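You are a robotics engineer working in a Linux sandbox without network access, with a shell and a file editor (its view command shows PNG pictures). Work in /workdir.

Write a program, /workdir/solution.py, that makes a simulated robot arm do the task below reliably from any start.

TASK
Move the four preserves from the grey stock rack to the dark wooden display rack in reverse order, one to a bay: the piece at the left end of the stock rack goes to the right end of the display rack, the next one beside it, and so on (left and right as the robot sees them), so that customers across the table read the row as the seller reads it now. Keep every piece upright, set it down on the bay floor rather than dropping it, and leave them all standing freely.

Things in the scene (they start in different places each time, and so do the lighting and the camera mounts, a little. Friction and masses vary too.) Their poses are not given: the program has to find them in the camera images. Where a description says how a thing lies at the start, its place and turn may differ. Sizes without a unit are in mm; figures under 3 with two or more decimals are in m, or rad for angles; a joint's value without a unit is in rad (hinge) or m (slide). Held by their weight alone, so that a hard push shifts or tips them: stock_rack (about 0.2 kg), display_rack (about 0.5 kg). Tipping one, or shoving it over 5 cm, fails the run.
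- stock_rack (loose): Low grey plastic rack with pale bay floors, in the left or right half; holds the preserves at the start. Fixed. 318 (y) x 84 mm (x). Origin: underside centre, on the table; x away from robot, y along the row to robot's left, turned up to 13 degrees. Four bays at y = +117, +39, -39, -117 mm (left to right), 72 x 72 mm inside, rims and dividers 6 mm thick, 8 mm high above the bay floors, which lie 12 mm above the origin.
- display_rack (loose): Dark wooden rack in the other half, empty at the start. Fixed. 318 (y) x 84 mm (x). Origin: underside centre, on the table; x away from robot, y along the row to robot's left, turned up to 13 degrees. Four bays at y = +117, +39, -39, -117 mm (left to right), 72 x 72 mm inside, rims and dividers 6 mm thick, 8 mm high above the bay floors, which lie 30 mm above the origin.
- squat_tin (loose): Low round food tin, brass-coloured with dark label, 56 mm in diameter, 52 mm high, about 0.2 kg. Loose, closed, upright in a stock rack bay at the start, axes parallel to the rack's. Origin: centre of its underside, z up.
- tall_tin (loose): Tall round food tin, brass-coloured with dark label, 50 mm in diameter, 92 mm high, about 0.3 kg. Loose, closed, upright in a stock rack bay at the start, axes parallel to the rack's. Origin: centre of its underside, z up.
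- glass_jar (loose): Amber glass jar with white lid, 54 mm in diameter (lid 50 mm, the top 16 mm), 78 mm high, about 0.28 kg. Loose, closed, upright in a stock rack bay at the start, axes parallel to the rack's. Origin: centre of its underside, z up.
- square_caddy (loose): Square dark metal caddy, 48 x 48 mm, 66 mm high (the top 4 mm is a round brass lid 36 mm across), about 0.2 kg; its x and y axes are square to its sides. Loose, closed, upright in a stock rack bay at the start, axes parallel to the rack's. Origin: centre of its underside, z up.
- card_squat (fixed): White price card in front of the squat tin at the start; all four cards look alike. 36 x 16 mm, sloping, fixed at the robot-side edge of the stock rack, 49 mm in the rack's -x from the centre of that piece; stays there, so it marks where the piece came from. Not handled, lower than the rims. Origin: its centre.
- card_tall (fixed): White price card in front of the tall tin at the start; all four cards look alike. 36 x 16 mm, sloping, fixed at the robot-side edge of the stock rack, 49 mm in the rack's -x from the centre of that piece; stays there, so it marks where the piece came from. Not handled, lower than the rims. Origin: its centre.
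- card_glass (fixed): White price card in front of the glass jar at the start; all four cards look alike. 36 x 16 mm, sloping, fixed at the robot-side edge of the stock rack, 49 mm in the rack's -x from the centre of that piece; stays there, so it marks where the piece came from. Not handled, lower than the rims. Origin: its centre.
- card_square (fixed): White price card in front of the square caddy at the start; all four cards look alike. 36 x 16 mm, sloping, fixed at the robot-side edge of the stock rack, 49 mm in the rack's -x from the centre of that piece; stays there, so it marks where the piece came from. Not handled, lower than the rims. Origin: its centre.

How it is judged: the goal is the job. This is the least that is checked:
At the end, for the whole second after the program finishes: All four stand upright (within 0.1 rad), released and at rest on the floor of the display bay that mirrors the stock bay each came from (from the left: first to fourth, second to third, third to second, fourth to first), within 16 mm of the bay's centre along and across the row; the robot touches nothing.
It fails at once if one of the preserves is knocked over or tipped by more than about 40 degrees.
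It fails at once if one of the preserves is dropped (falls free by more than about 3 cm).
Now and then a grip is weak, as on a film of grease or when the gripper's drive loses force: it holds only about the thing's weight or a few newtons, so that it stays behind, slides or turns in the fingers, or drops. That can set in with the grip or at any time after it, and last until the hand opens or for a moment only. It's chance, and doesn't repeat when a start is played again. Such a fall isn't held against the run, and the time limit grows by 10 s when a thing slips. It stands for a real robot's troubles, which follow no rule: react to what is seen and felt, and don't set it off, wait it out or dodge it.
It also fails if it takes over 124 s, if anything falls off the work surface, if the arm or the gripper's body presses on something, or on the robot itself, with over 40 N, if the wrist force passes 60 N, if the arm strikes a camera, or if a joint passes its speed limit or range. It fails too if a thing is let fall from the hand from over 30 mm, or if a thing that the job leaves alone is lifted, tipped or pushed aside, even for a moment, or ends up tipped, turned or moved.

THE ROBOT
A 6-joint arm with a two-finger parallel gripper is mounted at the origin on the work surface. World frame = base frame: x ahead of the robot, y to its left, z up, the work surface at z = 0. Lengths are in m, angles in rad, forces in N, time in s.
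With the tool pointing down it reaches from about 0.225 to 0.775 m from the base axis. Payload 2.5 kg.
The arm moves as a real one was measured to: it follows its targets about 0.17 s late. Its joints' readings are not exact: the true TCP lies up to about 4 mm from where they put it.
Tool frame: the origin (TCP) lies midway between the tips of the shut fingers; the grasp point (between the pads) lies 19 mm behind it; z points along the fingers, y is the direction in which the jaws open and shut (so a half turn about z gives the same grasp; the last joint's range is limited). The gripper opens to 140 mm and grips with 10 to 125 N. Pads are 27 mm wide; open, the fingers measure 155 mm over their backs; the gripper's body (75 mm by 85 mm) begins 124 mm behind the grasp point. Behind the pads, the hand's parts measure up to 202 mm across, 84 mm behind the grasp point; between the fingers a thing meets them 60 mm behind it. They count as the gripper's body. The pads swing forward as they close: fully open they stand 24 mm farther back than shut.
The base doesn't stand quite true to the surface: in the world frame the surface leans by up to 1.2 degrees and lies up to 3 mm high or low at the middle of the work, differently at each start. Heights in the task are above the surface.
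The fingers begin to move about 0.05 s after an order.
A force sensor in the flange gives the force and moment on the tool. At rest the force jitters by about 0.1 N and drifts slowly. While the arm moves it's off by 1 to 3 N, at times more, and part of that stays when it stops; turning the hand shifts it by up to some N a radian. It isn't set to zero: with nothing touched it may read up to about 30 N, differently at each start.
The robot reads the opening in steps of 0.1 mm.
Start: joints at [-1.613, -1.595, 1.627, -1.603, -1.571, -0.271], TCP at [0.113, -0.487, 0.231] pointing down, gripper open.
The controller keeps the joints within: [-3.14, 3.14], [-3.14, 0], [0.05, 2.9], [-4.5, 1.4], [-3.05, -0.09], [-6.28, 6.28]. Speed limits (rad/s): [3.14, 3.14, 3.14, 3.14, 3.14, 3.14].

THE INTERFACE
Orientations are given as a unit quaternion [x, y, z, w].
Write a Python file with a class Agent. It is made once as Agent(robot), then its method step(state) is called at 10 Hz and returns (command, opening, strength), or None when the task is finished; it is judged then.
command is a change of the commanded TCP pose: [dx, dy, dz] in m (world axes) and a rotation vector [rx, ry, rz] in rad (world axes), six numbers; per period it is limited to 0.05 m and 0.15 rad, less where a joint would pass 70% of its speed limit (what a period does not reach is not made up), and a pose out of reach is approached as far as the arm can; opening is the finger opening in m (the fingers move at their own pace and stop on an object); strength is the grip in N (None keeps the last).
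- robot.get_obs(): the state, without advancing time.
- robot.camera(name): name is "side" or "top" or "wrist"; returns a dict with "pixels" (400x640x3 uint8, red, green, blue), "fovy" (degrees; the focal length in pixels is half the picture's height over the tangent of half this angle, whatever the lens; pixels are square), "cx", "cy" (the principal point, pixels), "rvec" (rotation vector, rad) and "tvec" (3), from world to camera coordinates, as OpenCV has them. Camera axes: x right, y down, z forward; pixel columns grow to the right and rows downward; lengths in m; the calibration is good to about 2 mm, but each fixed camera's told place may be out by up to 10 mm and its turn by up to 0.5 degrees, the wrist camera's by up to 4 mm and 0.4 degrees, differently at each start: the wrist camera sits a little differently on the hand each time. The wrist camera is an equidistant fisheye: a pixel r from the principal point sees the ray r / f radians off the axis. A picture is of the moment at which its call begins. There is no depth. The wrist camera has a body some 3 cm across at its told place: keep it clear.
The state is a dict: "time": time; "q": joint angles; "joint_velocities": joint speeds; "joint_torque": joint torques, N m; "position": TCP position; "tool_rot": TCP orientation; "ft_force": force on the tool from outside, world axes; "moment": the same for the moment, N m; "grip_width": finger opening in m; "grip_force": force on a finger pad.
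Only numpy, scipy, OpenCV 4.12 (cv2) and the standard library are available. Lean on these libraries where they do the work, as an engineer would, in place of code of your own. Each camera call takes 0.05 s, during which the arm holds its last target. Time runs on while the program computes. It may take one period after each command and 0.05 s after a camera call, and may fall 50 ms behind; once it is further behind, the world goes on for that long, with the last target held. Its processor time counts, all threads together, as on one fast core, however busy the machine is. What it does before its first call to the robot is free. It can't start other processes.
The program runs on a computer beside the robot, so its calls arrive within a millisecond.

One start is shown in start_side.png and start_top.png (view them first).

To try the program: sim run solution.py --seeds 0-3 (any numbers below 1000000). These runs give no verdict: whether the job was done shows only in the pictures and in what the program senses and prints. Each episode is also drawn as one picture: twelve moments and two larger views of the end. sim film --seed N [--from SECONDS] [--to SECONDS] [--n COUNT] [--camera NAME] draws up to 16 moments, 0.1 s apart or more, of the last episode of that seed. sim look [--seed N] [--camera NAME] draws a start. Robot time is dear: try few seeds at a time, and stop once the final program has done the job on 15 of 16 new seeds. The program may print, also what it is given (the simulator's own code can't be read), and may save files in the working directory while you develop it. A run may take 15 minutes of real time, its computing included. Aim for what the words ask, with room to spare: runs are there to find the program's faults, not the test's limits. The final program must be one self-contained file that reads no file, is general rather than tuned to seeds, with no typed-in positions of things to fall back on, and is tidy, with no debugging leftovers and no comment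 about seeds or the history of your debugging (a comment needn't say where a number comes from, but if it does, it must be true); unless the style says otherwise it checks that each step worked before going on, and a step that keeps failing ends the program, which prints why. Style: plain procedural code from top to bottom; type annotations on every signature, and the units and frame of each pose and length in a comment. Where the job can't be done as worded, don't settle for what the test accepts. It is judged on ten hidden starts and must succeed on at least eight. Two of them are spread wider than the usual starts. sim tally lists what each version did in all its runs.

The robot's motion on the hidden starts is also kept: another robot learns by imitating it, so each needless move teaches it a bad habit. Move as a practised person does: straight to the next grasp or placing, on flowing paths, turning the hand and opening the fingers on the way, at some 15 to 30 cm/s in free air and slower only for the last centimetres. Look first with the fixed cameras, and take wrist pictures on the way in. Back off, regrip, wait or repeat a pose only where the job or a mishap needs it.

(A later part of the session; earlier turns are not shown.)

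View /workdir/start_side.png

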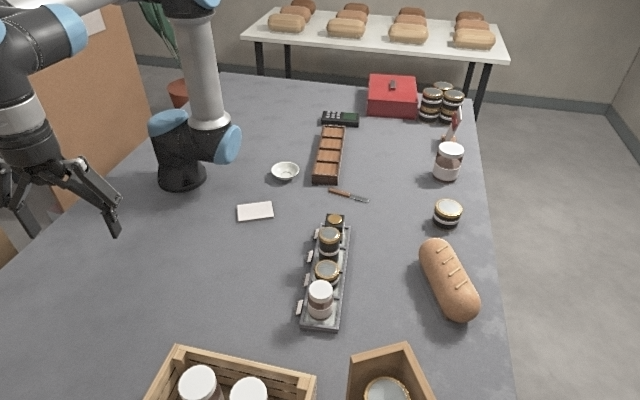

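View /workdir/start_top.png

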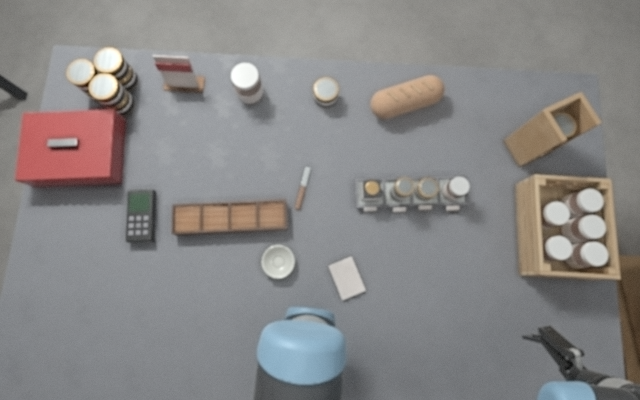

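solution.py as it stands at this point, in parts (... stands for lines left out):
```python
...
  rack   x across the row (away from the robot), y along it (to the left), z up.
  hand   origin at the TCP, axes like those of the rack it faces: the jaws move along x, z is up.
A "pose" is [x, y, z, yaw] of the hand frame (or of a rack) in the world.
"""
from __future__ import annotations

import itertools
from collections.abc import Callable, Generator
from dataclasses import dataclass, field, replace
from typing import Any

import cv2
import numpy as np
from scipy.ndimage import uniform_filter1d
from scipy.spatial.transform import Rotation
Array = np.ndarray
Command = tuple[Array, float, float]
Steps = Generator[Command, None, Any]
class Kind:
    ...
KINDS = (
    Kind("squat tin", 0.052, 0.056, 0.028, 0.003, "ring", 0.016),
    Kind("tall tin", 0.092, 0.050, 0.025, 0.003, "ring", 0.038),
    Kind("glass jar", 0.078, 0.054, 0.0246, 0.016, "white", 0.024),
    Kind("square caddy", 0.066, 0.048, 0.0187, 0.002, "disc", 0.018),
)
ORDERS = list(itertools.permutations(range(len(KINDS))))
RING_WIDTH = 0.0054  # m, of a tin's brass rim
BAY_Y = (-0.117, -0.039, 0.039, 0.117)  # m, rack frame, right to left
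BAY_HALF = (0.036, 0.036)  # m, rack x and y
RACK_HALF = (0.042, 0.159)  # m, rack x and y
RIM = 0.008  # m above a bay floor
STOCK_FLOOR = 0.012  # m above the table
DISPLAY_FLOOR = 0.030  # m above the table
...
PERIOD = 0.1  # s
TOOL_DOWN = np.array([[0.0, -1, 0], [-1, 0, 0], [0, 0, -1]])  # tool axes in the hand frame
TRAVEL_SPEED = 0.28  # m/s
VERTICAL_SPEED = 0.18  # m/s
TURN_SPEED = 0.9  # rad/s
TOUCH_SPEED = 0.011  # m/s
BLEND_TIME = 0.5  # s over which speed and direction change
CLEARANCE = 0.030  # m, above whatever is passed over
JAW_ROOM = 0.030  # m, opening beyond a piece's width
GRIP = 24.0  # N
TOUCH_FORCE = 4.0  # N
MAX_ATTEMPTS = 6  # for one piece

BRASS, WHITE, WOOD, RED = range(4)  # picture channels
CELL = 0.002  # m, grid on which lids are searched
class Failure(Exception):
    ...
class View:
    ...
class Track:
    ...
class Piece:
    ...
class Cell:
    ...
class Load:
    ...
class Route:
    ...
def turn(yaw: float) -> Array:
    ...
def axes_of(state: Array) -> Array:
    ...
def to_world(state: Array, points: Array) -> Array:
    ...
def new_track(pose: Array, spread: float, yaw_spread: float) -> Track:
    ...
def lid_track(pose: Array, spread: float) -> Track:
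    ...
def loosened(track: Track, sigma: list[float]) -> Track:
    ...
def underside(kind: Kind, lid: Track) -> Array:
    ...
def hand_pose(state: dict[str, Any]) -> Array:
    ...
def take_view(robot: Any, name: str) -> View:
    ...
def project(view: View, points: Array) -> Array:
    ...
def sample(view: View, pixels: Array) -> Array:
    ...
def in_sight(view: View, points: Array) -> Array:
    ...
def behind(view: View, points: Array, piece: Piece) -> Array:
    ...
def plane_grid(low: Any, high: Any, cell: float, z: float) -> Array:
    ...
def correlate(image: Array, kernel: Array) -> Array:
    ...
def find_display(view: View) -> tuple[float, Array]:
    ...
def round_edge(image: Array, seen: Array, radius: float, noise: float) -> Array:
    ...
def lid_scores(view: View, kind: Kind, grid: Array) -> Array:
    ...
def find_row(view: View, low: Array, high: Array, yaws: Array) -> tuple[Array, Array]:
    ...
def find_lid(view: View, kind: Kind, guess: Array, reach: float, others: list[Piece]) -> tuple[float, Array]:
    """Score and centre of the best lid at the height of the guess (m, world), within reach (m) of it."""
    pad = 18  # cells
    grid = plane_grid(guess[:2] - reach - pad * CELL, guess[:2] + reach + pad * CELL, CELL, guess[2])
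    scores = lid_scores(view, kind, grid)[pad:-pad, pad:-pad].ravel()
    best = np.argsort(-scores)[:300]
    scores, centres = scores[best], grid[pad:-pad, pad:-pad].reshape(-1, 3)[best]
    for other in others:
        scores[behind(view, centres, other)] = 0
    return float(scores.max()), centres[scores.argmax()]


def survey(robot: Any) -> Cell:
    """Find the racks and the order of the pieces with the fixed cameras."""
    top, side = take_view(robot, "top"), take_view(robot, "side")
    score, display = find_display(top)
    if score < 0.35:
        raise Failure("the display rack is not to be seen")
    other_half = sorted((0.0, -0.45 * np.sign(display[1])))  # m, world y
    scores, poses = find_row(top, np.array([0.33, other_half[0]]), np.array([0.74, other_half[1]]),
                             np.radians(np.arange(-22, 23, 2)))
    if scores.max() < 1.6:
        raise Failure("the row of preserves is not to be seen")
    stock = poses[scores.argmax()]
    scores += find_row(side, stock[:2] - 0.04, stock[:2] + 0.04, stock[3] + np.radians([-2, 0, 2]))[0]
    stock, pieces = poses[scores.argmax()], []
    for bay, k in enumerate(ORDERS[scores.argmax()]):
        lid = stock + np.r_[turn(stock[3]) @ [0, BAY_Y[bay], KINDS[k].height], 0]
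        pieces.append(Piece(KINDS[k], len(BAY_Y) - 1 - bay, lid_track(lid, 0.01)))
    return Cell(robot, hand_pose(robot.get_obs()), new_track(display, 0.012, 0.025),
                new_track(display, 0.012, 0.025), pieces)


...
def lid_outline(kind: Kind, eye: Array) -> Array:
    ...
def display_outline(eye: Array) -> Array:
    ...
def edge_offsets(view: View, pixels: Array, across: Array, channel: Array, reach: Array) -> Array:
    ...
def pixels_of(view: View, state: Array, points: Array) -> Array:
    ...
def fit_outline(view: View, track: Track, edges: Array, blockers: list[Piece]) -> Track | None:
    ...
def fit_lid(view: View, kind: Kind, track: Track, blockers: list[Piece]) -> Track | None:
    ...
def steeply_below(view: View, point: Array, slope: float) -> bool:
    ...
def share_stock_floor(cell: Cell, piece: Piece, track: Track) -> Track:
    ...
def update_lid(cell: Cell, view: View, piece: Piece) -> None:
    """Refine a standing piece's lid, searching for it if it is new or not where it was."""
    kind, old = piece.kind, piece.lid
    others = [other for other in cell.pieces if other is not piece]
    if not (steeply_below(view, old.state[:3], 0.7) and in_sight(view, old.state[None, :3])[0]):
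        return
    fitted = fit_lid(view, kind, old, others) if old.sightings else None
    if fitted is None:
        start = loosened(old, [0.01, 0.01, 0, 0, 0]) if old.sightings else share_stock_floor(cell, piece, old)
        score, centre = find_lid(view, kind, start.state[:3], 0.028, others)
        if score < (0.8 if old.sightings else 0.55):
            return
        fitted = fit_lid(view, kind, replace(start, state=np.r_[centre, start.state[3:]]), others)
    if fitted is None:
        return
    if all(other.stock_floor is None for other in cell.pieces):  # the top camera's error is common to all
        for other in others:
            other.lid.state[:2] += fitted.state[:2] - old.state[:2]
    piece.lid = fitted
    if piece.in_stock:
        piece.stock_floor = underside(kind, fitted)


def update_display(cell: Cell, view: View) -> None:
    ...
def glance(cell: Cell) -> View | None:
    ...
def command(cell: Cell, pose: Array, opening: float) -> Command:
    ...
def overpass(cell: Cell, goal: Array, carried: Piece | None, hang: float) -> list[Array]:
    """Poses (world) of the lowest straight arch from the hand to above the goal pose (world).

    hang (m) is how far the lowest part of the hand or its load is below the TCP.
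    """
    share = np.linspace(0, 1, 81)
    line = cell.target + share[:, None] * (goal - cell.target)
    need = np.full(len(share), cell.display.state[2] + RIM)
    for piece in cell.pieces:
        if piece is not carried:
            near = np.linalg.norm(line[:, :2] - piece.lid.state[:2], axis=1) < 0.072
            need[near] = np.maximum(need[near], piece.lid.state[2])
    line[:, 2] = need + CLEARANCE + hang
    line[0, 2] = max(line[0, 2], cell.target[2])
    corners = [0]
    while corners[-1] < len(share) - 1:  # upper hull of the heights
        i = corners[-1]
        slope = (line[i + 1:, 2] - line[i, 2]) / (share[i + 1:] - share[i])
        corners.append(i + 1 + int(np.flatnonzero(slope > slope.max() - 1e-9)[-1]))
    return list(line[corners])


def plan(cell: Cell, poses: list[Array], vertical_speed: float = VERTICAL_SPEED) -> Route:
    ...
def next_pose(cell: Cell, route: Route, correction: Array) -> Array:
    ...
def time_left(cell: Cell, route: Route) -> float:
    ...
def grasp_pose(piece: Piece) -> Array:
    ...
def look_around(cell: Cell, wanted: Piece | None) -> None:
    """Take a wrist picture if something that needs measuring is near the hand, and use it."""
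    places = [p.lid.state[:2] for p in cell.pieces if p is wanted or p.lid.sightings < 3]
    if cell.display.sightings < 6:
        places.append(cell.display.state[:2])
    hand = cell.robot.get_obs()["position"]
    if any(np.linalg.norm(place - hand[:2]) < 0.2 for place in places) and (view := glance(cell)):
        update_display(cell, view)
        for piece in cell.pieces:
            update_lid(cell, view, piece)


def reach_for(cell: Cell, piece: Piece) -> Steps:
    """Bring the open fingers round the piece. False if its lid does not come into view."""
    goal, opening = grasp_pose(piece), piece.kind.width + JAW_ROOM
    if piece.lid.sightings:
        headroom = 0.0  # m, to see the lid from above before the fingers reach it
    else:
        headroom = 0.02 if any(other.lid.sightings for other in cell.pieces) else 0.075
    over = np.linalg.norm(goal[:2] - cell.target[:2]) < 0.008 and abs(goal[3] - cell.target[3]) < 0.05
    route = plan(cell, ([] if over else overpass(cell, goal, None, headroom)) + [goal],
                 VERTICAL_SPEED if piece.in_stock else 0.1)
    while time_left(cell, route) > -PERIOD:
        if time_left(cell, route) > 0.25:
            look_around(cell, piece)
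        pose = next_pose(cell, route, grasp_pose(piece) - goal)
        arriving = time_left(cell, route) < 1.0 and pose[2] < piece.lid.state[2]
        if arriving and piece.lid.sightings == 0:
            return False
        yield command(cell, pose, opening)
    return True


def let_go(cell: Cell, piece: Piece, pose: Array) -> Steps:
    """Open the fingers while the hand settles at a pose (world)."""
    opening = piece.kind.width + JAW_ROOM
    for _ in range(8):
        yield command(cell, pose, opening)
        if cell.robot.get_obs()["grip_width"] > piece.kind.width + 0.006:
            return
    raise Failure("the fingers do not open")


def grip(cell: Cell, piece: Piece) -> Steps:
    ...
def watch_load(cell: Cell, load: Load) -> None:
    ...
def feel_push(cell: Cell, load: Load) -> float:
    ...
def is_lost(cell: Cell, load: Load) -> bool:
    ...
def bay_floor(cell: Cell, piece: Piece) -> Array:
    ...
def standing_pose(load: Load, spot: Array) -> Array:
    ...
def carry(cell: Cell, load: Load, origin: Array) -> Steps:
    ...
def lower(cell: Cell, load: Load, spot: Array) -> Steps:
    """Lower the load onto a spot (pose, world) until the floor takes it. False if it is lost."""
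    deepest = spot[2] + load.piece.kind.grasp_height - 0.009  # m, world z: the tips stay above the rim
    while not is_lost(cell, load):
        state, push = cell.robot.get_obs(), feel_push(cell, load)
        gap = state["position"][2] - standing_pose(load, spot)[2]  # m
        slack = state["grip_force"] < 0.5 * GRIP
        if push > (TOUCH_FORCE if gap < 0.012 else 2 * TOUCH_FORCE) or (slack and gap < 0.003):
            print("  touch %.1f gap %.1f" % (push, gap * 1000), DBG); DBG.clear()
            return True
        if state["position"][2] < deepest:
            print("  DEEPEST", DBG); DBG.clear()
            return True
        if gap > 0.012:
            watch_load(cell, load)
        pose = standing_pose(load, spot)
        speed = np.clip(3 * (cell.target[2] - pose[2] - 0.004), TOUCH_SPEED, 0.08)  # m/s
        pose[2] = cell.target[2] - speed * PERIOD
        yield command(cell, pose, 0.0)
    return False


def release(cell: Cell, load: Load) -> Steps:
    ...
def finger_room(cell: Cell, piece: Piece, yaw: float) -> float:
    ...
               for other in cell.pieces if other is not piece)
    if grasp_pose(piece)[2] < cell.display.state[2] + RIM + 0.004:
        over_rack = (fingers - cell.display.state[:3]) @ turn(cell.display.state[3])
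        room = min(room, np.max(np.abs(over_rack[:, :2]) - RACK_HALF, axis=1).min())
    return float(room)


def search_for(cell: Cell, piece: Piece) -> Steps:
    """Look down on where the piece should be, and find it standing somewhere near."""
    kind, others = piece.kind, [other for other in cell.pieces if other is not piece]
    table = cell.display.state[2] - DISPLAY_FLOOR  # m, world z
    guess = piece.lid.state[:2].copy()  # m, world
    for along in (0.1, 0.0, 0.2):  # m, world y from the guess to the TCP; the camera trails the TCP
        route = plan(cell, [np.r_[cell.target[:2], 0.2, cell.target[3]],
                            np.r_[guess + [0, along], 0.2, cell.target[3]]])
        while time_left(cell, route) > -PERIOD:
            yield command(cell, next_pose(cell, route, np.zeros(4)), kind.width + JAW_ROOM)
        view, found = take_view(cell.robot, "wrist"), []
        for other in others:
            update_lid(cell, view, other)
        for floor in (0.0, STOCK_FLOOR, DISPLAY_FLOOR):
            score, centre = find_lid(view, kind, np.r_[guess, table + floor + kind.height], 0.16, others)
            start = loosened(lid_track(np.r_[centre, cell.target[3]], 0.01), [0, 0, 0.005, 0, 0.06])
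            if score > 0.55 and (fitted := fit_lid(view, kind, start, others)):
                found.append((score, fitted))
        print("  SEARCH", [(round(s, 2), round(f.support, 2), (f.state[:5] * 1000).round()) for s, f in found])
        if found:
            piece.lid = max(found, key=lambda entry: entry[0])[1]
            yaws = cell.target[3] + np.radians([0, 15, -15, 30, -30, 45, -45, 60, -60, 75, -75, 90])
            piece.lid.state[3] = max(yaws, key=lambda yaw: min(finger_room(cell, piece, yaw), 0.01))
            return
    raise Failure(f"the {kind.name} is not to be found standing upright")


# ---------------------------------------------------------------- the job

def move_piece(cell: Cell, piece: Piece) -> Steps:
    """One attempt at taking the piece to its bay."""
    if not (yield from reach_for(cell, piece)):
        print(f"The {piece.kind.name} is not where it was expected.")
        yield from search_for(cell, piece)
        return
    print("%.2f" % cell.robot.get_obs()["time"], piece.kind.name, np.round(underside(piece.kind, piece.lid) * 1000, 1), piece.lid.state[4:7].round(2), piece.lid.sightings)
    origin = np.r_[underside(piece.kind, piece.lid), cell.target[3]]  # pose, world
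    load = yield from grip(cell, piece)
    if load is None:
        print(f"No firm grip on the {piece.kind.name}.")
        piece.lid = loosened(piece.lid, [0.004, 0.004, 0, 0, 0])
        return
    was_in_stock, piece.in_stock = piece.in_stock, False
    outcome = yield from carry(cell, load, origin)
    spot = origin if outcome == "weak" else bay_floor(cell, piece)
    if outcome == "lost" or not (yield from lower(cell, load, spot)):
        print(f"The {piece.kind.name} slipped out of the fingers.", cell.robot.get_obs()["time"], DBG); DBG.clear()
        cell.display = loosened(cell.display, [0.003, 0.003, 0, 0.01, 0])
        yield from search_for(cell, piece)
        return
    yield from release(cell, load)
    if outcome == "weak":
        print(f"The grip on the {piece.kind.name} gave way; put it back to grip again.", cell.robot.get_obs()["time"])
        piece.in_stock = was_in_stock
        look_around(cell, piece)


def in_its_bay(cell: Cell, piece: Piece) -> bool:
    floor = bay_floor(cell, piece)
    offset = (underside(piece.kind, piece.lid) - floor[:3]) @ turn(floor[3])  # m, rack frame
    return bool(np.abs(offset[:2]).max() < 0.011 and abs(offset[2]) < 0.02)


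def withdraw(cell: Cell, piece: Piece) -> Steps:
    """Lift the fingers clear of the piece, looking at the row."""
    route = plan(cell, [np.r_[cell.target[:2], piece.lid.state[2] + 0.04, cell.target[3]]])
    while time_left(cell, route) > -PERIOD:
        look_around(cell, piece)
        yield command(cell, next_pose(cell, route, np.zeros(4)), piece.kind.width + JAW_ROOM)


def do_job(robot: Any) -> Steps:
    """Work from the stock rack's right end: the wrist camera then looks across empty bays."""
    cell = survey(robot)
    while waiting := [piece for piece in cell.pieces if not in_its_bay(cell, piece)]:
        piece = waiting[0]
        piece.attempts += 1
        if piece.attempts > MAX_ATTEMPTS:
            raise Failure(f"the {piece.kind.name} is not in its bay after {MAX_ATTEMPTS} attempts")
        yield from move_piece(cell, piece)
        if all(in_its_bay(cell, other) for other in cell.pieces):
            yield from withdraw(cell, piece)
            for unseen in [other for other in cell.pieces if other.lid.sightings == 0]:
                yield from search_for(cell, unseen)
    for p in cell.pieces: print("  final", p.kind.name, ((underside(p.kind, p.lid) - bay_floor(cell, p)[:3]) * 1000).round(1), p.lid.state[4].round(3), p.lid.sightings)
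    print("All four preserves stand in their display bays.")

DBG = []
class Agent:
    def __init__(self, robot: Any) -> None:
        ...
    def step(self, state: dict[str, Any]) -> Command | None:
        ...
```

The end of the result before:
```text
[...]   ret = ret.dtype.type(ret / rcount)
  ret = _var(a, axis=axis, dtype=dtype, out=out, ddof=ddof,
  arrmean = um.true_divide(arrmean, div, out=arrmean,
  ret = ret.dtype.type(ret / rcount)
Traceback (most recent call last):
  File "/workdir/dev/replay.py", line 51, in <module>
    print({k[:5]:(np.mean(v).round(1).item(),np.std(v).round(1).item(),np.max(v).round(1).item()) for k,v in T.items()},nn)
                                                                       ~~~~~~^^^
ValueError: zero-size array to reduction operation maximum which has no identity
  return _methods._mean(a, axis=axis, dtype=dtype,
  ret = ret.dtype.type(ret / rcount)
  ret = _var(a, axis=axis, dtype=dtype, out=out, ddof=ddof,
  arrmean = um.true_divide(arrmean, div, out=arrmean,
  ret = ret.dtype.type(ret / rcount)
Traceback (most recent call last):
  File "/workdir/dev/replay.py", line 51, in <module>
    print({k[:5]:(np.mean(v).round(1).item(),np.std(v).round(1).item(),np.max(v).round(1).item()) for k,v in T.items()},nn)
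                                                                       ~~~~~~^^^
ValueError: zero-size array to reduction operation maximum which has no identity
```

```bash
cd /workdir; cp solution.py dev/v2.py; python3 - <<'E'
import re
s=open('solution.py').read()
def rep(a,b):
    global s
    assert a in s,a
    s=s.replace(a,b)
# debugging out
s=re.sub(r'\n *print\("refit display.*','',s)
s=re.sub(r'\n *DBG\.append.*','',s)
s=re.sub(r'\n *print\("  SEARCH.*','',s)
s=re.sub(r'\n *print\("%\.2f".*','',s)
s=re.sub(r'\n *for p in cell.pieces: print\("  final.*','',s)
rep("\nDBG = []\n","\n")
rep(', cell.robot.get_obs()["time"], DBG); DBG.clear()',')')
rep('''            print("  touch %.1f gap %.1f" % (push, gap * 1000), DBG); DBG.clear()
            return True
        if state["position"][2] < deepest:
            print("  DEEPEST", DBG); DBG.clear()
            return True
''','''            return True
        if state["position"][2] < deepest:  # a weak grip lets the piece ride up without a push
            return True
''')
rep("from collections.abc import Callable, Generator","from collections.abc import Generator")
rep("pose[2] = cell.target[2] - speed * PERIOD",'pose[2] = min(cell.target[2], state["position"][2]) - speed * PERIOD')
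# lid search: keep off the other lids
rep('''    for other in others:
        scores[behind(view, centres, other)] = 0
''','''    for other in others:
        apart = np.linalg.norm(project(view, centres) - project(view, other.lid.state[:3]), axis=1)  # pixels
        scores[apart < 20] = 0
''')
rep("sorted((0.0, -0.45 * np.sign(display[1])))","np.sort(np.array([0.04, -0.45]) * np.sign(display[1]))")
rep('''        arriving = time_left(cell, route) < 1.0 and pose[2] < piece.lid.state[2]
''','''        arriving = not over and time_left(cell, route) < 1.0 and pose[2] < piece.lid.state[2]
''')
rep('''        yield command(cell, pose, opening)
    return True
''','''        yield command(cell, pose, opening)
    hand = hand_pose(cell.robot.get_obs())
    if np.linalg.norm(hand[:3] - cell.target[:3]) > 0.007:  # the arm fell short of some command
        cell.target = hand
        return False
    return True
''')
rep("False if its lid does not come into view.","False if its lid is not seen or the hand is not there.")
rep('''is not where it was expected.")''','''could not be reached where it was expected.")''')
rep('''again.", cell.robot.get_obs()["time"])
        piece.in_stock = was_in_stock
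        look_around(cell, piece)
''','''again.")
        piece.in_stock = was_in_stock
''')
a=s.index("def search_for"); b=s.index("# ---------------------------------------------------------------- the job")
s=s[:a]+'''def square_yaw(view: View, lid: Array) -> float:
    """Yaw (rad, world, to a quarter turn) of the caddy's sides around its lid's centre (m, world)."""
    grid = plane_grid(lid[:2] - 0.04, lid[:2] + 0.04, 0.001, lid[2] - 0.004)
    slope_x, slope_y = np.gradient(sample(view, project(view, grid))[..., RED])
    slope = (slope_x + 1j * slope_y)[np.abs(np.linalg.norm(grid - lid, axis=-1) - 0.028) < 0.006]
    return float(np.angle(np.sum(np.abs(slope) ** 2 * np.exp(4j * np.angle(slope)))) / 4)


def free_yaw(cell: Cell, view: View, piece: Piece) -> float:
    """The yaw (rad, world) nearest the display rack's at which the fingers fit round a stray piece."""
    turns = np.radians([0, 15, -15, 30, -30, 45, -45, 60, -60, 75, -75, 90])
    yaws = cell.display.state[3] + turns
    if piece.kind.lid_style == "disc":
        square = square_yaw(view, piece.lid.state[:3])
        yaws = np.array([square, square - np.copysign(np.pi / 2, square)])
    return float(yaws[np.argmax([min(finger_room(cell, piece, yaw), 0.01) for yaw in yaws])])


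def search_for(cell: Cell, piece: Piece) -> Steps:
    """Look down on where the piece should be, and find it standing somewhere near."""
    kind, others = piece.kind, [other for other in cell.pieces if other is not piece]
    table = cell.display.state[2] - DISPLAY_FLOOR  # m, world z
    guess = piece.lid.state[:2].copy()  # m, world
    for along in (0.06, -0.04, 0.16):  # m, world y from the guess to the TCP; the camera is to its right
        lookout = guess + [0, along]  # m, world
        lookout *= min(1.0, REACH / np.linalg.norm(lookout))
        route = plan(cell, [np.r_[xy, LOOKOUT_HEIGHT, cell.target[3]] for xy in (cell.target[:2], lookout)])
        while time_left(cell, route) > -PERIOD:
            yield command(cell, next_pose(cell, route, np.zeros(4)), kind.width + JAW_ROOM)
        view, best, best_score = take_view(cell.robot, "wrist"), None, 0.7
        for other in others:
            update_lid(cell, view, other)
        for floor in (0.0, STOCK_FLOOR, DISPLAY_FLOOR):
            score, centre = find_lid(view, kind, np.r_[guess, table + floor + kind.height], 0.16, others)
            start = loosened(lid_track(np.r_[centre, cell.target[3]], 0.01), [0, 0, 0.005, 0, 0.06])
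            if score > best_score and (fitted := fit_lid(view, kind, start, others)):
                best, best_score = fitted, score
        if best:
            piece.lid = best
            piece.lid.state[3] = free_yaw(cell, view, piece)
            return
    raise Failure(f"the {kind.name} is not to be found standing upright")


'''+s[b:]
rep("JAW_ROOM =","REACH = 0.77  # m from the base axis\nLOOKOUT_HEIGHT = 0.2  # m, world z of the TCP when looking for a stray piece\nJAW_ROOM =")
a=s.index("def in_its_bay"); b=s.index("def withdraw")
s=s[:a]+'''def bay_offset(cell: Cell, piece: Piece) -> Array:
    """From the middle of its display bay's floor to the piece's underside (m, rack frame)."""
    floor = bay_floor(cell, piece)
    return (underside(piece.kind, piece.lid) - floor[:3]) @ turn(floor[3])


def in_its_bay(cell: Cell, piece: Piece) -> bool:
    """Whether the piece stands within the rims of its display bay."""
    offset = np.abs(bay_offset(cell, piece))
    return bool(offset[:2].max() < BAY_HALF[0] - piece.kind.width / 2 + 0.001 and offset[2] < 0.02)


'''+s[b:]
rep('''    print("All four preserves stand in their display bays.")
''','''    for piece in cell.pieces:
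        across, along, _ = 1000 * bay_offset(cell, piece)  # mm, rack frame
        print(f"The {piece.kind.name} stands in bay {len(BAY_Y) - piece.bay} from the left, "
              f"{across:+.1f} mm across and {along:+.1f} mm along the row from its centre.")
''')
open('solution.py','w').write(s)
E
cat -n solution.py
```

```text
     1	"""Move four preserves from the stock rack to the display rack, in reverse order.
     2	
     3	The fixed cameras find both racks and the order of the pieces. The wrist camera refines the lids
     4	and the display rack on the way in, and watches the piece in the hand. Each piece is gripped from
     5	above with the jaws across the row, carried over, and lowered until the bay floor is felt.
     6	
     7	Units are m, rad, N and s. Frames:
     8	  world  the robot's base frame, z up.
     9	  rack   x across the row (away from the robot), y along it (to the left), z up.
    10	  hand   origin at the TCP, axes like those of the rack it faces: the jaws move along x, z is up.
    11	A "pose" is [x, y, z, yaw] of the hand frame (or of a rack) in the world.
    12	"""
    13	from __future__ import annotations
    14	
    15	import itertools
    16	from collections.abc import Generator
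    17	from dataclasses import dataclass, field, replace
    18	from typing import Any
    19	
    20	import cv2
    21	import numpy as np
    22	from scipy.ndimage import uniform_filter1d
    23	from scipy.spatial.transform import Rotation
    24	
    25	Array = np.ndarray
    26	Command = tuple[Array, float, float]
    27	Steps = Generator[Command, None, Any]
    28	
    29	
    30	# ---------------------------------------------------------------- the things
    31	
    32	@dataclass(frozen=True)
    33	class Kind:
    34	    name: str
    35	    height: float  # m
    36	    width: float  # m, between the pads
    37	    lid_radius: float  # m, as it shows in the pictures
    38	    lid_band: float  # m, how far the lid's colour goes down the side
    39	    lid_style: str  # "ring" (brass rim), "white" or "disc" (all brass)
    40	    grasp_height: float  # m, TCP above the underside
    41	
    42	
    43	KINDS = (
    44	    Kind("squat tin", 0.052, 0.056, 0.028, 0.003, "ring", 0.016),
    45	    Kind("tall tin", 0.092, 0.050, 0.025, 0.003, "ring", 0.038),
    46	    Kind("glass jar", 0.078, 0.054, 0.0246, 0.016, "white", 0.024),
    47	    Kind("square caddy", 0.066, 0.048, 0.0187, 0.002, "disc", 0.018),
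    48	)
    49	ORDERS = list(itertools.permutations(range(len(KINDS))))
    50	RING_WIDTH = 0.0054  # m, of a tin's brass rim
    51	BAY_Y = (-0.117, -0.039, 0.039, 0.117)  # m, rack frame, right to left
    52	BAY_HALF = (0.036, 0.036)  # m, rack x and y
    53	RACK_HALF = (0.042, 0.159)  # m, rack x and y
    54	RIM = 0.008  # m above a bay floor
    55	STOCK_FLOOR = 0.012  # m above the table
    56	DISPLAY_FLOOR = 0.030  # m above the table
    57	
    58	# ---------------------------------------------------------------- the motion
    59	
    60	PERIOD = 0.1  # s
    61	TOOL_DOWN = np.array([[0.0, -1, 0], [-1, 0, 0], [0, 0, -1]])  # tool axes in the hand frame
    62	TRAVEL_SPEED = 0.28  # m/s
    63	VERTICAL_SPEED = 0.18  # m/s
    64	TURN_SPEED = 0.9  # rad/s
    65	TOUCH_SPEED = 0.011  # m/s
    66	BLEND_TIME = 0.5  # s over which speed and direction change
    67	CLEARANCE = 0.030  # m, above whatever is passed over
    68	REACH = 0.77  # m from the base axis
    69	LOOKOUT_HEIGHT = 0.2  # m, world z of the TCP when looking for a stray piece
    70	JAW_ROOM = 0.030  # m, opening beyond a piece's width
    71	GRIP = 24.0  # N
    72	TOUCH_FORCE = 4.0  # N
    73	MAX_ATTEMPTS = 6  # for one piece
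    74	
    75	BRASS, WHITE, WOOD, RED = range(4)  # picture channels
    76	CELL = 0.002  # m, grid on which lids are searched
    77	
    78	
    79	class Failure(Exception):
    80	    """A step that cannot be made to work."""
    81	
    82	
    83	@dataclass
    84	class View:
    85	    channels: Array  # rows x columns x (BRASS, WHITE, WOOD, RED)
    86	    rot: Array  # world to camera axes
    87	    eye: Array  # m, world
    88	    velocity: Array  # m/s, world
    89	    focal: float  # pixels
    90	    centre: Array  # pixels
    91	    on_wrist: bool
    92	    tool_pos: Array  # m, world
    93	    tool_rot: Array  # tool to world axes
    94	    opening: float  # m
    95	
    96	
    97	@dataclass
    98	class Track:
    99	    """Estimate of a lid's or a rack floor's centre.
   100	
   101	    state: x, y, z (m, world); yaw and tilt about its own x (rad); for each of three groups of edges
   102	    how far (pixels) blur shifts them; and how far (s) the exposure makes a picture lag.
   103	    """
   104	    state: Array
   105	    cov: Array
   106	    sightings: int = 0
   107	    support: float = 0.0  # share of the edges found where the last fit puts them
   108	
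   109	
   110	@dataclass
   111	class Piece:
   112	    kind: Kind
   113	    bay: int  # of the display rack
   114	    lid: Track
   115	    in_stock: bool = True  # still where it stood at the start
   116	    stock_floor: Array | None = None  # m, world: the floor under it there, once measured
   117	    attempts: int = 0
   118	
   119	
   120	@dataclass
   121	class Cell:
   122	    """The robot and all that is known about its surroundings."""
   123	    robot: Any
   124	    target: Array  # commanded pose, world
   125	    display: Track
   126	    display_from_top: Track
   127	    pieces: list[Piece]
   128	    last_look: float = -1.0  # s
   129	
   130	
   131	@dataclass
   132	class Load:
   133	    """The piece in the hand."""
   134	    piece: Piece
   135	    lid: Track  # in the hand frame
   136	    lifts: list[float] = field(default_factory=list)  # N, upward force on the tool at each step
   137	
   138	
   139	@dataclass
   140	class Route:
   141	    times: Array  # s, robot clock
   142	    poses: Array  # world
   143	    shift: Array = field(default_factory=lambda: np.zeros(4))  # correction since planning, world
   144	
   145	
   146	# ---------------------------------------------------------------- geometry and pictures
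   147	
   148	def turn(yaw: float) -> Array:
   149	    return Rotation.from_rotvec([0, 0, yaw]).as_matrix()
   150	
   151	
   152	def axes_of(state: Array) -> Array:
   153	    return Rotation.from_euler("ZX", state[3:5]).as_matrix()
   154	
   155	
   156	def to_world(state: Array, points: Array) -> Array:
   157	    """Points (m) from a track's own frame to the world."""
   158	    return state[:3] + points @ axes_of(state).T
   159	
   160	
   161	def new_track(pose: Array, spread: float, yaw_spread: float) -> Track:
   162	    """A track at a pose (world) known to within spread (m) and yaw_spread (rad)."""
   163	    sigma = np.array([spread, spread, 0.008, yaw_spread, 0.012, 0.5, 0.5, 0.5, 0.006])
   164	    return Track(np.r_[pose, np.zeros(4), 0.003], np.diag(sigma ** 2))
   165	
   166	
   167	def lid_track(pose: Array, spread: float) -> Track:
   168	    """A track for a lid at a pose (world) known to within spread (m)."""
   169	    track = new_track(pose, spread, 1e-4)
   170	    track.cov[5, 5] = 0.25 ** 2
   171	    return track
   172	
   173	
   174	def loosened(track: Track, sigma: list[float]) -> Track:
   175	    """The track with more doubt about x, y, z (m), yaw and tilt (rad)."""
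   176	    return replace(track, cov=track.cov + np.diag(np.r_[sigma, np.zeros(4)] ** 2))
   177	
   178	
   179	def underside(kind: Kind, lid: Track) -> Array:
   180	    """Centre of a piece's underside (m, in the lid track's frame of reference)."""
   181	    clearly_tilted = abs(lid.state[4]) > 0.05
   182	    return to_world(np.r_[lid.state[:4], lid.state[4] * clearly_tilted], np.array([0, 0, -kind.height]))
   183	
   184	
   185	def hand_pose(state: dict[str, Any]) -> Array:
   186	    """The measured pose of the hand, world."""
   187	    axes = Rotation.from_quat(state["tool_rot"]).as_matrix() @ TOOL_DOWN.T
   188	    return np.r_[state["position"], np.arctan2(axes[1, 0], axes[0, 0])]
   189	
   190	
   191	def take_view(robot: Any, name: str) -> View:
   192	    state, shot = robot.get_obs(), robot.camera(name)
   193	    red, green, blue = cv2.split(cv2.GaussianBlur(shot["pixels"].astype(np.float32), (0, 0), 0.7))
   194	    wood = np.clip(400 * (red - blue) / (red + green + blue + 30), 0, 32)  # flat over all the wood
   195	    channels = cv2.merge([red - blue, 2 * blue - red, 1.5 * wood, red])
   196	    rot = Rotation.from_rotvec(shot["rvec"]).as_matrix()
   197	    focal = len(red) / 2 / np.tan(np.radians(shot["fovy"]) / 2)
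   198	    after = robot.get_obs()
   199	    velocity = (after["position"] - state["position"]) / max(after["time"] - state["time"], 0.01)
   200	    return View(channels, rot, -rot.T @ shot["tvec"], velocity, focal, np.array([shot["cx"], shot["cy"]]),
   201	                name == "wrist", np.array(state["position"]),
   202	                Rotation.from_quat(state["tool_rot"]).as_matrix(), state["grip_width"])
   203	
   204	
   205	def project(view: View, points: Array) -> Array:
   206	    """Pixels of points (m, world)."""
   207	    cam = (points - view.eye) @ view.rot.T
   208	    if view.on_wrist:
   209	        radius = np.hypot(cam[..., 0], cam[..., 1]) + 1e-9
   210	        scale = np.arctan2(radius, cam[..., 2]) / radius
   211	    else:
   212	        scale = 1 / cam[..., 2]
   213	    return view.centre + view.focal * cam[..., :2] * scale[..., None]
   214	
   215	
   216	def sample(view: View, pixels: Array) -> Array:
   217	    return cv2.remap(view.channels, pixels.astype(np.float32), None, cv2.INTER_LINEAR,
   218	                     borderMode=cv2.BORDER_REPLICATE)
   219	
   220	
   221	def in_sight(view: View, points: Array) -> Array:
   222	    """Which points (m, world) are in the picture and not behind the hand."""
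   223	    pixels = project(view, points)
   224	    seen = np.all((pixels > 6) & (pixels < np.array(view.channels.shape[1::-1]) - 6), axis=-1)
   225	    if view.on_wrist:
   226	        eye, rays = (view.eye - view.tool_pos) @ view.tool_rot, (points - view.eye) @ view.tool_rot
   227	        half = view.opening / 2
   228	        for face in (0.018, -0.014):  # m, tool x of the fingers' near and far faces
   229	            reach = (face - eye[0]) / np.minimum(rays[..., 0], -1e-6)
   230	            y, z = np.abs(eye[1] + reach * rays[..., 1]), eye[2] + reach * rays[..., 2]  # m, tool frame
   231	            gap = np.interp(z, [-0.146, -0.145, -0.08], [-1, 0.012, half])
   232	            seen &= ~((reach < 1) & (z < 0.002) & (y > gap - 0.001) & (y < half + 0.015 - 0.6 * z))
   233	    return seen
   234	
   235	
   236	def behind(view: View, points: Array, piece: Piece) -> Array:
   237	    """Which points (m, world) the piece hides."""
   238	    top, rays = piece.lid.state[:3], points - view.eye
   239	    heights = top[2] - np.linspace(0, piece.kind.height, 7)[:, None]
   240	    reach = (heights - view.eye[2]) / rays[:, 2]
   241	    miss = np.linalg.norm(view.eye[:2] + reach[..., None] * rays[:, :2] - top[:2], axis=-1)
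   242	    radius = piece.kind.width / 2 * (1.3 if piece.kind.lid_style == "disc" else 1.0) + 0.003
   243	    return np.any((reach < 1) & (miss < radius), axis=0)
   244	
   245	
   246	def plane_grid(low: Any, high: Any, cell: float, z: float) -> Array:
   247	    """Points between two xy corners at height z (all m, world)."""
   248	    x, y = np.meshgrid(np.arange(low[0], high[0], cell), np.arange(low[1], high[1], cell), indexing="ij")
   249	    return np.stack([x, y, np.full_like(x, z)], axis=-1)
   250	
   251	
   252	def correlate(image: Array, kernel: Array) -> Array:
   253	    return cv2.filter2D(image.astype(np.float32), -1, kernel.astype(np.float32),
   254	                        borderType=cv2.BORDER_CONSTANT)
   255	
   256	
   257	# ---------------------------------------------------------------- searching
   258	
   259	def find_display(view: View) -> tuple[float, Array]:
   260	    """Score (0 to 1) and floor pose (world) of the best wood-coloured patch of a rack's size."""
   261	    cell = 0.004  # m
   262	    grid = plane_grid((0.25, -0.62), (0.86, 0.62), cell, DISPLAY_FLOOR)
   263	    wood = np.clip(sample(view, project(view, grid))[..., WOOD] / 24 - 1, 0, 1)
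   264	    likely = (np.abs(grid[..., 0] - 0.54) < 0.21) & (np.abs(grid[..., 1]) < 0.45)
   265	    patch = plane_grid((-26 * cell, -48 * cell), (26.5 * cell, 48.5 * cell), cell, 0)
   266	    best = (-1.0, np.zeros(4))
   267	    for yaw in np.radians(np.arange(-24, 25, 2)):
   268	        outside = np.max(np.abs(patch @ turn(yaw))[..., :2] - RACK_HALF, axis=-1)
   269	        body = np.clip(0.5 - outside / cell, 0, 1)
   270	        border = np.clip(0.5 - (outside - 0.016) / cell, 0, 1) - body
   271	        score = likely * correlate(wood, body / body.sum() - border / border.sum())
   272	        if score.max() > best[0]:
   273	            best = (float(score.max()), np.r_[grid.reshape(-1, 3)[score.argmax()], yaw])
   274	    return best
   275	
   276	
   277	def round_edge(image: Array, seen: Array, radius: float, noise: float) -> Array:
   278	    """For each grid point, how much of the circle of this radius (m) has the image falling outward."""
   279	    x, y, _ = np.moveaxis(plane_grid((-17 * CELL,) * 2, (17.5 * CELL,) * 2, CELL, 0), -1, 0)
   280	    distance = np.hypot(x, y) + 1e-9
   281	    band = np.exp(-0.5 * ((distance - radius) / 0.0013) ** 2)
   282	    band /= band.sum() * distance
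   283	    slope_x, slope_y = np.gradient(image)
   284	    weight = seen / np.sqrt(slope_x ** 2 + slope_y ** 2 + noise ** 2)
   285	    return -correlate(weight * slope_x, band * x) - correlate(weight * slope_y, band * y)
   286	
   287	
   288	def lid_scores(view: View, kind: Kind, grid: Array) -> Array:
   289	    """How much (up to 1) each point of a CELL grid (m, world) looks like the centre of the lid."""
   290	    flat, radius = sample(view, project(view, grid)), kind.lid_radius
   291	    seen = in_sight(view, grid) if view.on_wrist else np.ones(grid.shape[:2])
   292	    if kind.lid_style == "ring":
   293	        return (0.6 * round_edge(flat[..., BRASS], seen, radius + 0.001, 3)
   294	                - 0.4 * round_edge(flat[..., BRASS], seen, radius - RING_WIDTH, 3))
   295	    if kind.lid_style == "disc":
   296	        return round_edge(flat[..., BRASS], seen, radius, 6)
   297	    size = 2 * round(radius / CELL) - 1
   298	    disc = cv2.getStructuringElement(cv2.MORPH_ELLIPSE, (size, size))
   299	    brassy = correlate(np.clip(flat[..., BRASS] / 40 - 0.3, 0, 1), 2 * disc / disc.sum())
   300	    return round_edge(flat[..., WHITE], seen, radius, 5) - brassy
   301	
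   302	
   303	def find_row(view: View, low: Array, high: Array, yaws: Array) -> tuple[Array, Array]:
   304	    """For each of ORDERS, the best score and floor pose (world) of a full stock rack.
   305	
   306	    low and high (m, world xy) bound the rack's centre.
   307	    """
   308	    margin = np.array([0.07, 0.135])  # m
   309	    grid = plane_grid(low - margin, high + margin, CELL, STOCK_FLOOR)
   310	    maps = [lid_scores(view, kind, grid + [0, 0, kind.height]) for kind in KINDS]
   311	    maps = [cv2.blur(cv2.dilate(m, np.ones((5, 5))), (3, 3)) for m in maps]  # pieces stand off centre
< truncated lines 312-623 >
...1.0 and pose[2] < piece.lid.state[2]
   624	        if arriving and piece.lid.sightings == 0:
   625	            return False
   626	        yield command(cell, pose, opening)
   627	    hand = hand_pose(cell.robot.get_obs())
   628	    if np.linalg.norm(hand[:3] - cell.target[:3]) > 0.007:  # the arm fell short of some command
   629	        cell.target = hand
   630	        return False
   631	    return True
   632	
   633	
   634	def let_go(cell: Cell, piece: Piece, pose: Array) -> Steps:
   635	    """Open the fingers while the hand settles at a pose (world)."""
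   636	    opening = piece.kind.width + JAW_ROOM
   637	    for _ in range(8):
   638	        yield command(cell, pose, opening)
   639	        if cell.robot.get_obs()["grip_width"] > piece.kind.width + 0.006:
   640	            return
   641	    raise Failure("the fingers do not open")
   642	
   643	
   644	def grip(cell: Cell, piece: Piece) -> Steps:
   645	    """Close on the piece. The load, or None (and the fingers open) if they do not meet its width."""
   646	    for _ in range(7):
   647	        yield command(cell, cell.target, 0.0)
   648	        state = cell.robot.get_obs()
   649	        fits = abs(state["grip_width"] - piece.kind.width) < 0.005
   650	        if fits and state["grip_force"] > 0.6 * GRIP:
   651	            hand, lid = hand_pose(state), piece.lid.state
   652	            held = np.r_[(lid[:3] - hand[:3]) @ turn(hand[3]), 0, lid[4:]]
   653	            sigma = np.array([0.004, 0.0015, 0.001, 1e-4, 0.005, 0.3, 0.3, 0.3, 1e-4])
   654	            return Load(piece, Track(held, np.diag(sigma ** 2)))
   655	    yield from let_go(cell, piece, cell.target)
   656	    return None
   657	
   658	
   659	# ---------------------------------------------------------------- carrying and setting down
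   660	
   661	def watch_load(cell: Cell, load: Load) -> None:
   662	    """Measure how the piece sits in the fingers, and whatever else the picture shows."""
   663	    view = glance(cell)
   664	    if view is None:
   665	        return
   666	    axes, kind = view.tool_rot @ TOOL_DOWN.T, load.piece.kind
   667	    close_up = replace(view, rot=view.rot @ axes, eye=(view.eye - view.tool_pos) @ axes,
   668	                       velocity=np.zeros(3), tool_pos=np.zeros(3), tool_rot=TOOL_DOWN)  # in the hand frame
   669	    best = None
   670	    for slide in (0.0, 0.008, -0.008, 0.016, 0.024, 0.032):  # m down between the pads
   671	        fitted = fit_lid(close_up, kind, replace(load.lid, state=load.lid.state - slide * np.eye(9)[2]), [])
   672	        if fitted and (best is None or fitted.support > best.support + 0.1):
   673	            best = fitted
   674	        if best and best.support > 0.75:
   675	            break
   676	    if best:
   677	        load.lid = loosened(best, [0, 0, 0.004, 0, 0.003])
   678	    load.piece.lid.state[:3] = view.tool_pos + axes @ load.lid.state[:3]
   679	    update_display(cell, view)
   680	    for other in cell.pieces:
   681	        if other.in_stock:
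   682	            update_lid(cell, view, other)
   683	
   684	
   685	def feel_push(cell: Cell, load: Load) -> float:
   686	    """How much (N) the upward force on the tool has just grown."""
   687	    load.lifts.append(cell.robot.get_obs()["ft_force"][2])
   688	    return float(load.lifts[-1] - np.median(load.lifts[-8:]))
   689	
   690	
   691	def is_lost(cell: Cell, load: Load) -> bool:
   692	    return cell.robot.get_obs()["grip_width"] < load.piece.kind.width - 0.012
   693	
   694	
   695	def bay_floor(cell: Cell, piece: Piece) -> Array:
   696	    """Pose (world) of the middle of the floor of the piece's display bay."""
   697	    return np.r_[to_world(cell.display.state, np.array([0, BAY_Y[piece.bay], 0])), cell.display.state[3]]
   698	
   699	
   700	def standing_pose(load: Load, spot: Array) -> Array:
   701	    """Hand pose (world) at which the load stands on a spot (pose, world)."""
   702	    return spot - np.r_[turn(spot[3]) @ underside(load.piece.kind, load.lid), 0]
   703	
   704	
   705	def carry(cell: Cell, load: Load, origin: Array) -> Steps:
   706	    """Take the load from its origin (pose, world) to just above its bay.
   707	
   708	    Returns "arrived", "weak" if the grip gives way while still over the origin, or "lost".
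   709	    """
   710	    piece, depth = load.piece, load.lid.state[2]
   711	    goal = standing_pose(load, bay_floor(cell, piece))
   712	    hang = -underside(piece.kind, load.lid)[2]
   713	    route = plan(cell, overpass(cell, goal, piece, hang) + [goal + [0, 0, 0.011, 0]])
   714	    while time_left(cell, route) > PERIOD:
   715	        watch_load(cell, load)
   716	        state, push = cell.robot.get_obs(), feel_push(cell, load)
   717	        if is_lost(cell, load):
   718	            return "lost"
   719	        giving_way = state["grip_force"] < 0.5 * GRIP or depth - load.lid.state[2] > 0.016
   720	        if giving_way and np.linalg.norm(state["position"][:2] - origin[:2]) < 0.02:
   721	            return "weak"
   722	        if push > 2 * TOUCH_FORCE and time_left(cell, route) < 0.5:
   723	            break
   724	        yield command(cell, next_pose(cell, route, standing_pose(load, bay_floor(cell, piece)) - goal), 0.0)
   725	    return "arrived"
   726	
   727	
   728	def lower(cell: Cell, load: Load, spot: Array) -> Steps:
   729	    """Lower the load onto a spot (pose, world) until the floor takes it. False if it is lost."""
   730	    deepest = spot[2] + load.piece.kind.grasp_height - 0.009  # m, world z: the tips stay above the rim
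   731	    while not is_lost(cell, load):
   732	        state, push = cell.robot.get_obs(), feel_push(cell, load)
   733	        gap = state["position"][2] - standing_pose(load, spot)[2]  # m
   734	        slack = state["grip_force"] < 0.5 * GRIP
   735	        if push > (TOUCH_FORCE if gap < 0.012 else 2 * TOUCH_FORCE) or (slack and gap < 0.003):
   736	            return True
   737	        if state["position"][2] < deepest:  # a weak grip lets the piece ride up without a push
   738	            return True
   739	        if gap > 0.012:
   740	            watch_load(cell, load)
   741	        pose = standing_pose(load, spot)
   742	        speed = np.clip(3 * (cell.target[2] - pose[2] - 0.004), TOUCH_SPEED, 0.08)  # m/s
   743	        pose[2] = min(cell.target[2], state["position"][2]) - speed * PERIOD
   744	        yield command(cell, pose, 0.0)
   745	    return False
   746	
   747	
   748	def release(cell: Cell, load: Load) -> Steps:
   749	    """Stop pressing, open, and note that the piece has yet to be seen standing there."""
   750	    hand, piece = hand_pose(cell.robot.get_obs()), load.piece
   751	    top = hand[:3] + turn(hand[3]) @ underside(piece.kind, load.lid) + [0, 0, piece.kind.height]
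   752	    piece.lid = lid_track(np.r_[top, hand[3]], 0.004)
   753	    piece.lid.cov[2, 2] = 0.002 ** 2
   754	    yield from let_go(cell, piece, np.r_[cell.target[:2], hand[2], cell.target[3]])
   755	
   756	
   757	# ---------------------------------------------------------------- after a mishap
   758	
   759	def finger_room(cell: Cell, piece: Piece, yaw: float) -> float:
   760	    """Least distance (m) from the open fingers, at this yaw (rad, world), to anything known."""
   761	    corners = np.array(list(itertools.product((-0.058, -0.043, 0.043, 0.058), (-0.014, 0.014), (0,))))
   762	    fingers = piece.lid.state[:3] + corners @ turn(yaw).T
   763	    room = min(np.linalg.norm(fingers[:, :2] - other.lid.state[:2], axis=1).min() - 0.03
   764	               for other in cell.pieces if other is not piece)
   765	    if grasp_pose(piece)[2] < cell.display.state[2] + RIM + 0.004:
   766	        over_rack = (fingers - cell.display.state[:3]) @ turn(cell.display.state[3])
   767	        room = min(room, np.max(np.abs(over_rack[:, :2]) - RACK_HALF, axis=1).min())
   768	    return float(room)
   769	
   770	
   771	def square_yaw(view: View, lid: Array) -> float:
   772	    """Yaw (rad, world, to a quarter turn) of the caddy's sides around its lid's centre (m, world)."""
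   773	    grid = plane_grid(lid[:2] - 0.04, lid[:2] + 0.04, 0.001, lid[2] - 0.004)
   774	    slope_x, slope_y = np.gradient(sample(view, project(view, grid))[..., RED])
   775	    slope = (slope_x + 1j * slope_y)[np.abs(np.linalg.norm(grid - lid, axis=-1) - 0.028) < 0.006]
   776	    return float(np.angle(np.sum(np.abs(slope) ** 2 * np.exp(4j * np.angle(slope)))) / 4)
   777	
   778	
   779	def free_yaw(cell: Cell, view: View, piece: Piece) -> float:
   780	    """The yaw (rad, world) nearest the display rack's at which the fingers fit round a stray piece."""
   781	    turns = np.radians([0, 15, -15, 30, -30, 45, -45, 60, -60, 75, -75, 90])
   782	    yaws = cell.display.state[3] + turns
   783	    if piece.kind.lid_style == "disc":
   784	        square = square_yaw(view, piece.lid.state[:3])
   785	        yaws = np.array([square, square - np.copysign(np.pi / 2, square)])
   786	    return float(yaws[np.argmax([min(finger_room(cell, piece, yaw), 0.01) for yaw in yaws])])
   787	
   788	
   789	def search_for(cell: Cell, piece: Piece) -> Steps:
   790	    """Look down on where the piece should be, and find it standing somewhere near."""
   791	    kind, others = piece.kind, [other for other in cell.pieces if other is not piece]
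   792	    table = cell.display.state[2] - DISPLAY_FLOOR  # m, world z
   793	    guess = piece.lid.state[:2].copy()  # m, world
   794	    for along in (0.06, -0.04, 0.16):  # m, world y from the guess to the TCP; the camera is to its right
   795	        lookout = guess + [0, along]  # m, world
   796	        lookout *= min(1.0, REACH / np.linalg.norm(lookout))
   797	        route = plan(cell, [np.r_[xy, LOOKOUT_HEIGHT, cell.target[3]] for xy in (cell.target[:2], lookout)])
   798	        while time_left(cell, route) > -PERIOD:
   799	            yield command(cell, next_pose(cell, route, np.zeros(4)), kind.width + JAW_ROOM)
   800	        view, best, best_score = take_view(cell.robot, "wrist"), None, 0.7
   801	        for other in others:
   802	            update_lid(cell, view, other)
   803	        for floor in (0.0, STOCK_FLOOR, DISPLAY_FLOOR):
   804	            score, centre = find_lid(view, kind, np.r_[guess, table + floor + kind.height], 0.16, others)
   805	            start = loosened(lid_track(np.r_[centre, cell.target[3]], 0.01), [0, 0, 0.005, 0, 0.06])
   806	            if score > best_score and (fitted := fit_lid(view, kind, start, others)):
   807	                best, best_score = fitted, score
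   808	        if best:
   809	            piece.lid = best
   810	            piece.lid.state[3] = free_yaw(cell, view, piece)
   811	            return
   812	    raise Failure(f"the {kind.name} is not to be found standing upright")
   813	
   814	
   815	# ---------------------------------------------------------------- the job
   816	
   817	def move_piece(cell: Cell, piece: Piece) -> Steps:
   818	    """One attempt at taking the piece to its bay."""
   819	    if not (yield from reach_for(cell, piece)):
   820	        print(f"The {piece.kind.name} could not be reached where it was expected.")
   821	        yield from search_for(cell, piece)
   822	        return
   823	    origin = np.r_[underside(piece.kind, piece.lid), cell.target[3]]  # pose, world
   824	    load = yield from grip(cell, piece)
   825	    if load is None:
   826	        print(f"No firm grip on the {piece.kind.name}.")
   827	        piece.lid = loosened(piece.lid, [0.004, 0.004, 0, 0, 0])
   828	        return
   829	    was_in_stock, piece.in_stock = piece.in_stock, False
   830	    outcome = yield from carry(cell, load, origin)
   831	    spot = origin if outcome == "weak" else bay_floor(cell, piece)
   832	    if outcome == "lost" or not (yield from lower(cell, load, spot)):
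   833	        print(f"The {piece.kind.name} slipped out of the fingers.")
   834	        cell.display = loosened(cell.display, [0.003, 0.003, 0, 0.01, 0])
   835	        yield from search_for(cell, piece)
   836	        return
   837	    yield from release(cell, load)
   838	    if outcome == "weak":
   839	        print(f"The grip on the {piece.kind.name} gave way; put it back to grip again.")
   840	        piece.in_stock = was_in_stock
   841	
   842	
   843	def bay_offset(cell: Cell, piece: Piece) -> Array:
   844	    """From the middle of its display bay's floor to the piece's underside (m, rack frame)."""
   845	    floor = bay_floor(cell, piece)
   846	    return (underside(piece.kind, piece.lid) - floor[:3]) @ turn(floor[3])
   847	
   848	
   849	def in_its_bay(cell: Cell, piece: Piece) -> bool:
   850	    """Whether the piece stands within the rims of its display bay."""
   851	    offset = np.abs(bay_offset(cell, piece))
   852	    return bool(offset[:2].max() < BAY_HALF[0] - piece.kind.width / 2 + 0.001 and offset[2] < 0.02)
   853	
   854	
   855	def withdraw(cell: Cell, piece: Piece) -> Steps:
   856	    """Lift the fingers clear of the piece, looking at the row."""
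   857	    route = plan(cell, [np.r_[cell.target[:2], piece.lid.state[2] + 0.04, cell.target[3]]])
   858	    while time_left(cell, route) > -PERIOD:
   859	        look_around(cell, piece)
   860	        yield command(cell, next_pose(cell, route, np.zeros(4)), piece.kind.width + JAW_ROOM)
   861	
   862	
   863	def do_job(robot: Any) -> Steps:
   864	    """Work from the stock rack's right end: the wrist camera then looks across empty bays."""
   865	    cell = survey(robot)
   866	    while waiting := [piece for piece in cell.pieces if not in_its_bay(cell, piece)]:
   867	        piece = waiting[0]
   868	        piece.attempts += 1
   869	        if piece.attempts > MAX_ATTEMPTS:
   870	            raise Failure(f"the {piece.kind.name} is not in its bay after {MAX_ATTEMPTS} attempts")
   871	        yield from move_piece(cell, piece)
   872	        if all(in_its_bay(cell, other) for other in cell.pieces):
   873	            yield from withdraw(cell, piece)
   874	            for unseen in [other for other in cell.pieces if other.lid.sightings == 0]:
   875	                yield from search_for(cell, unseen)
   876	    for piece in cell.pieces:
   877	        across, along, _ = 1000 * bay_offset(cell, piece)  # mm, rack frame
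   878	        print(f"The {piece.kind.name} stands in bay {len(BAY_Y) - piece.bay} from the left, "
   879	              f"{across:+.1f} mm across and {along:+.1f} mm along the row from its centre.")
   880	
   881	
   882	class Agent:
   883	    def __init__(self, robot: Any) -> None:
   884	        cv2.setNumThreads(1)
   885	        self.steps = do_job(robot)
   886	
   887	    def step(self, state: dict[str, Any]) -> Command | None:
   888	        try:
   889	            return next(self.steps, None)
   890	        except Failure as failure:
   891	            print(f"Stopped: {failure}")
   892	            return None
```

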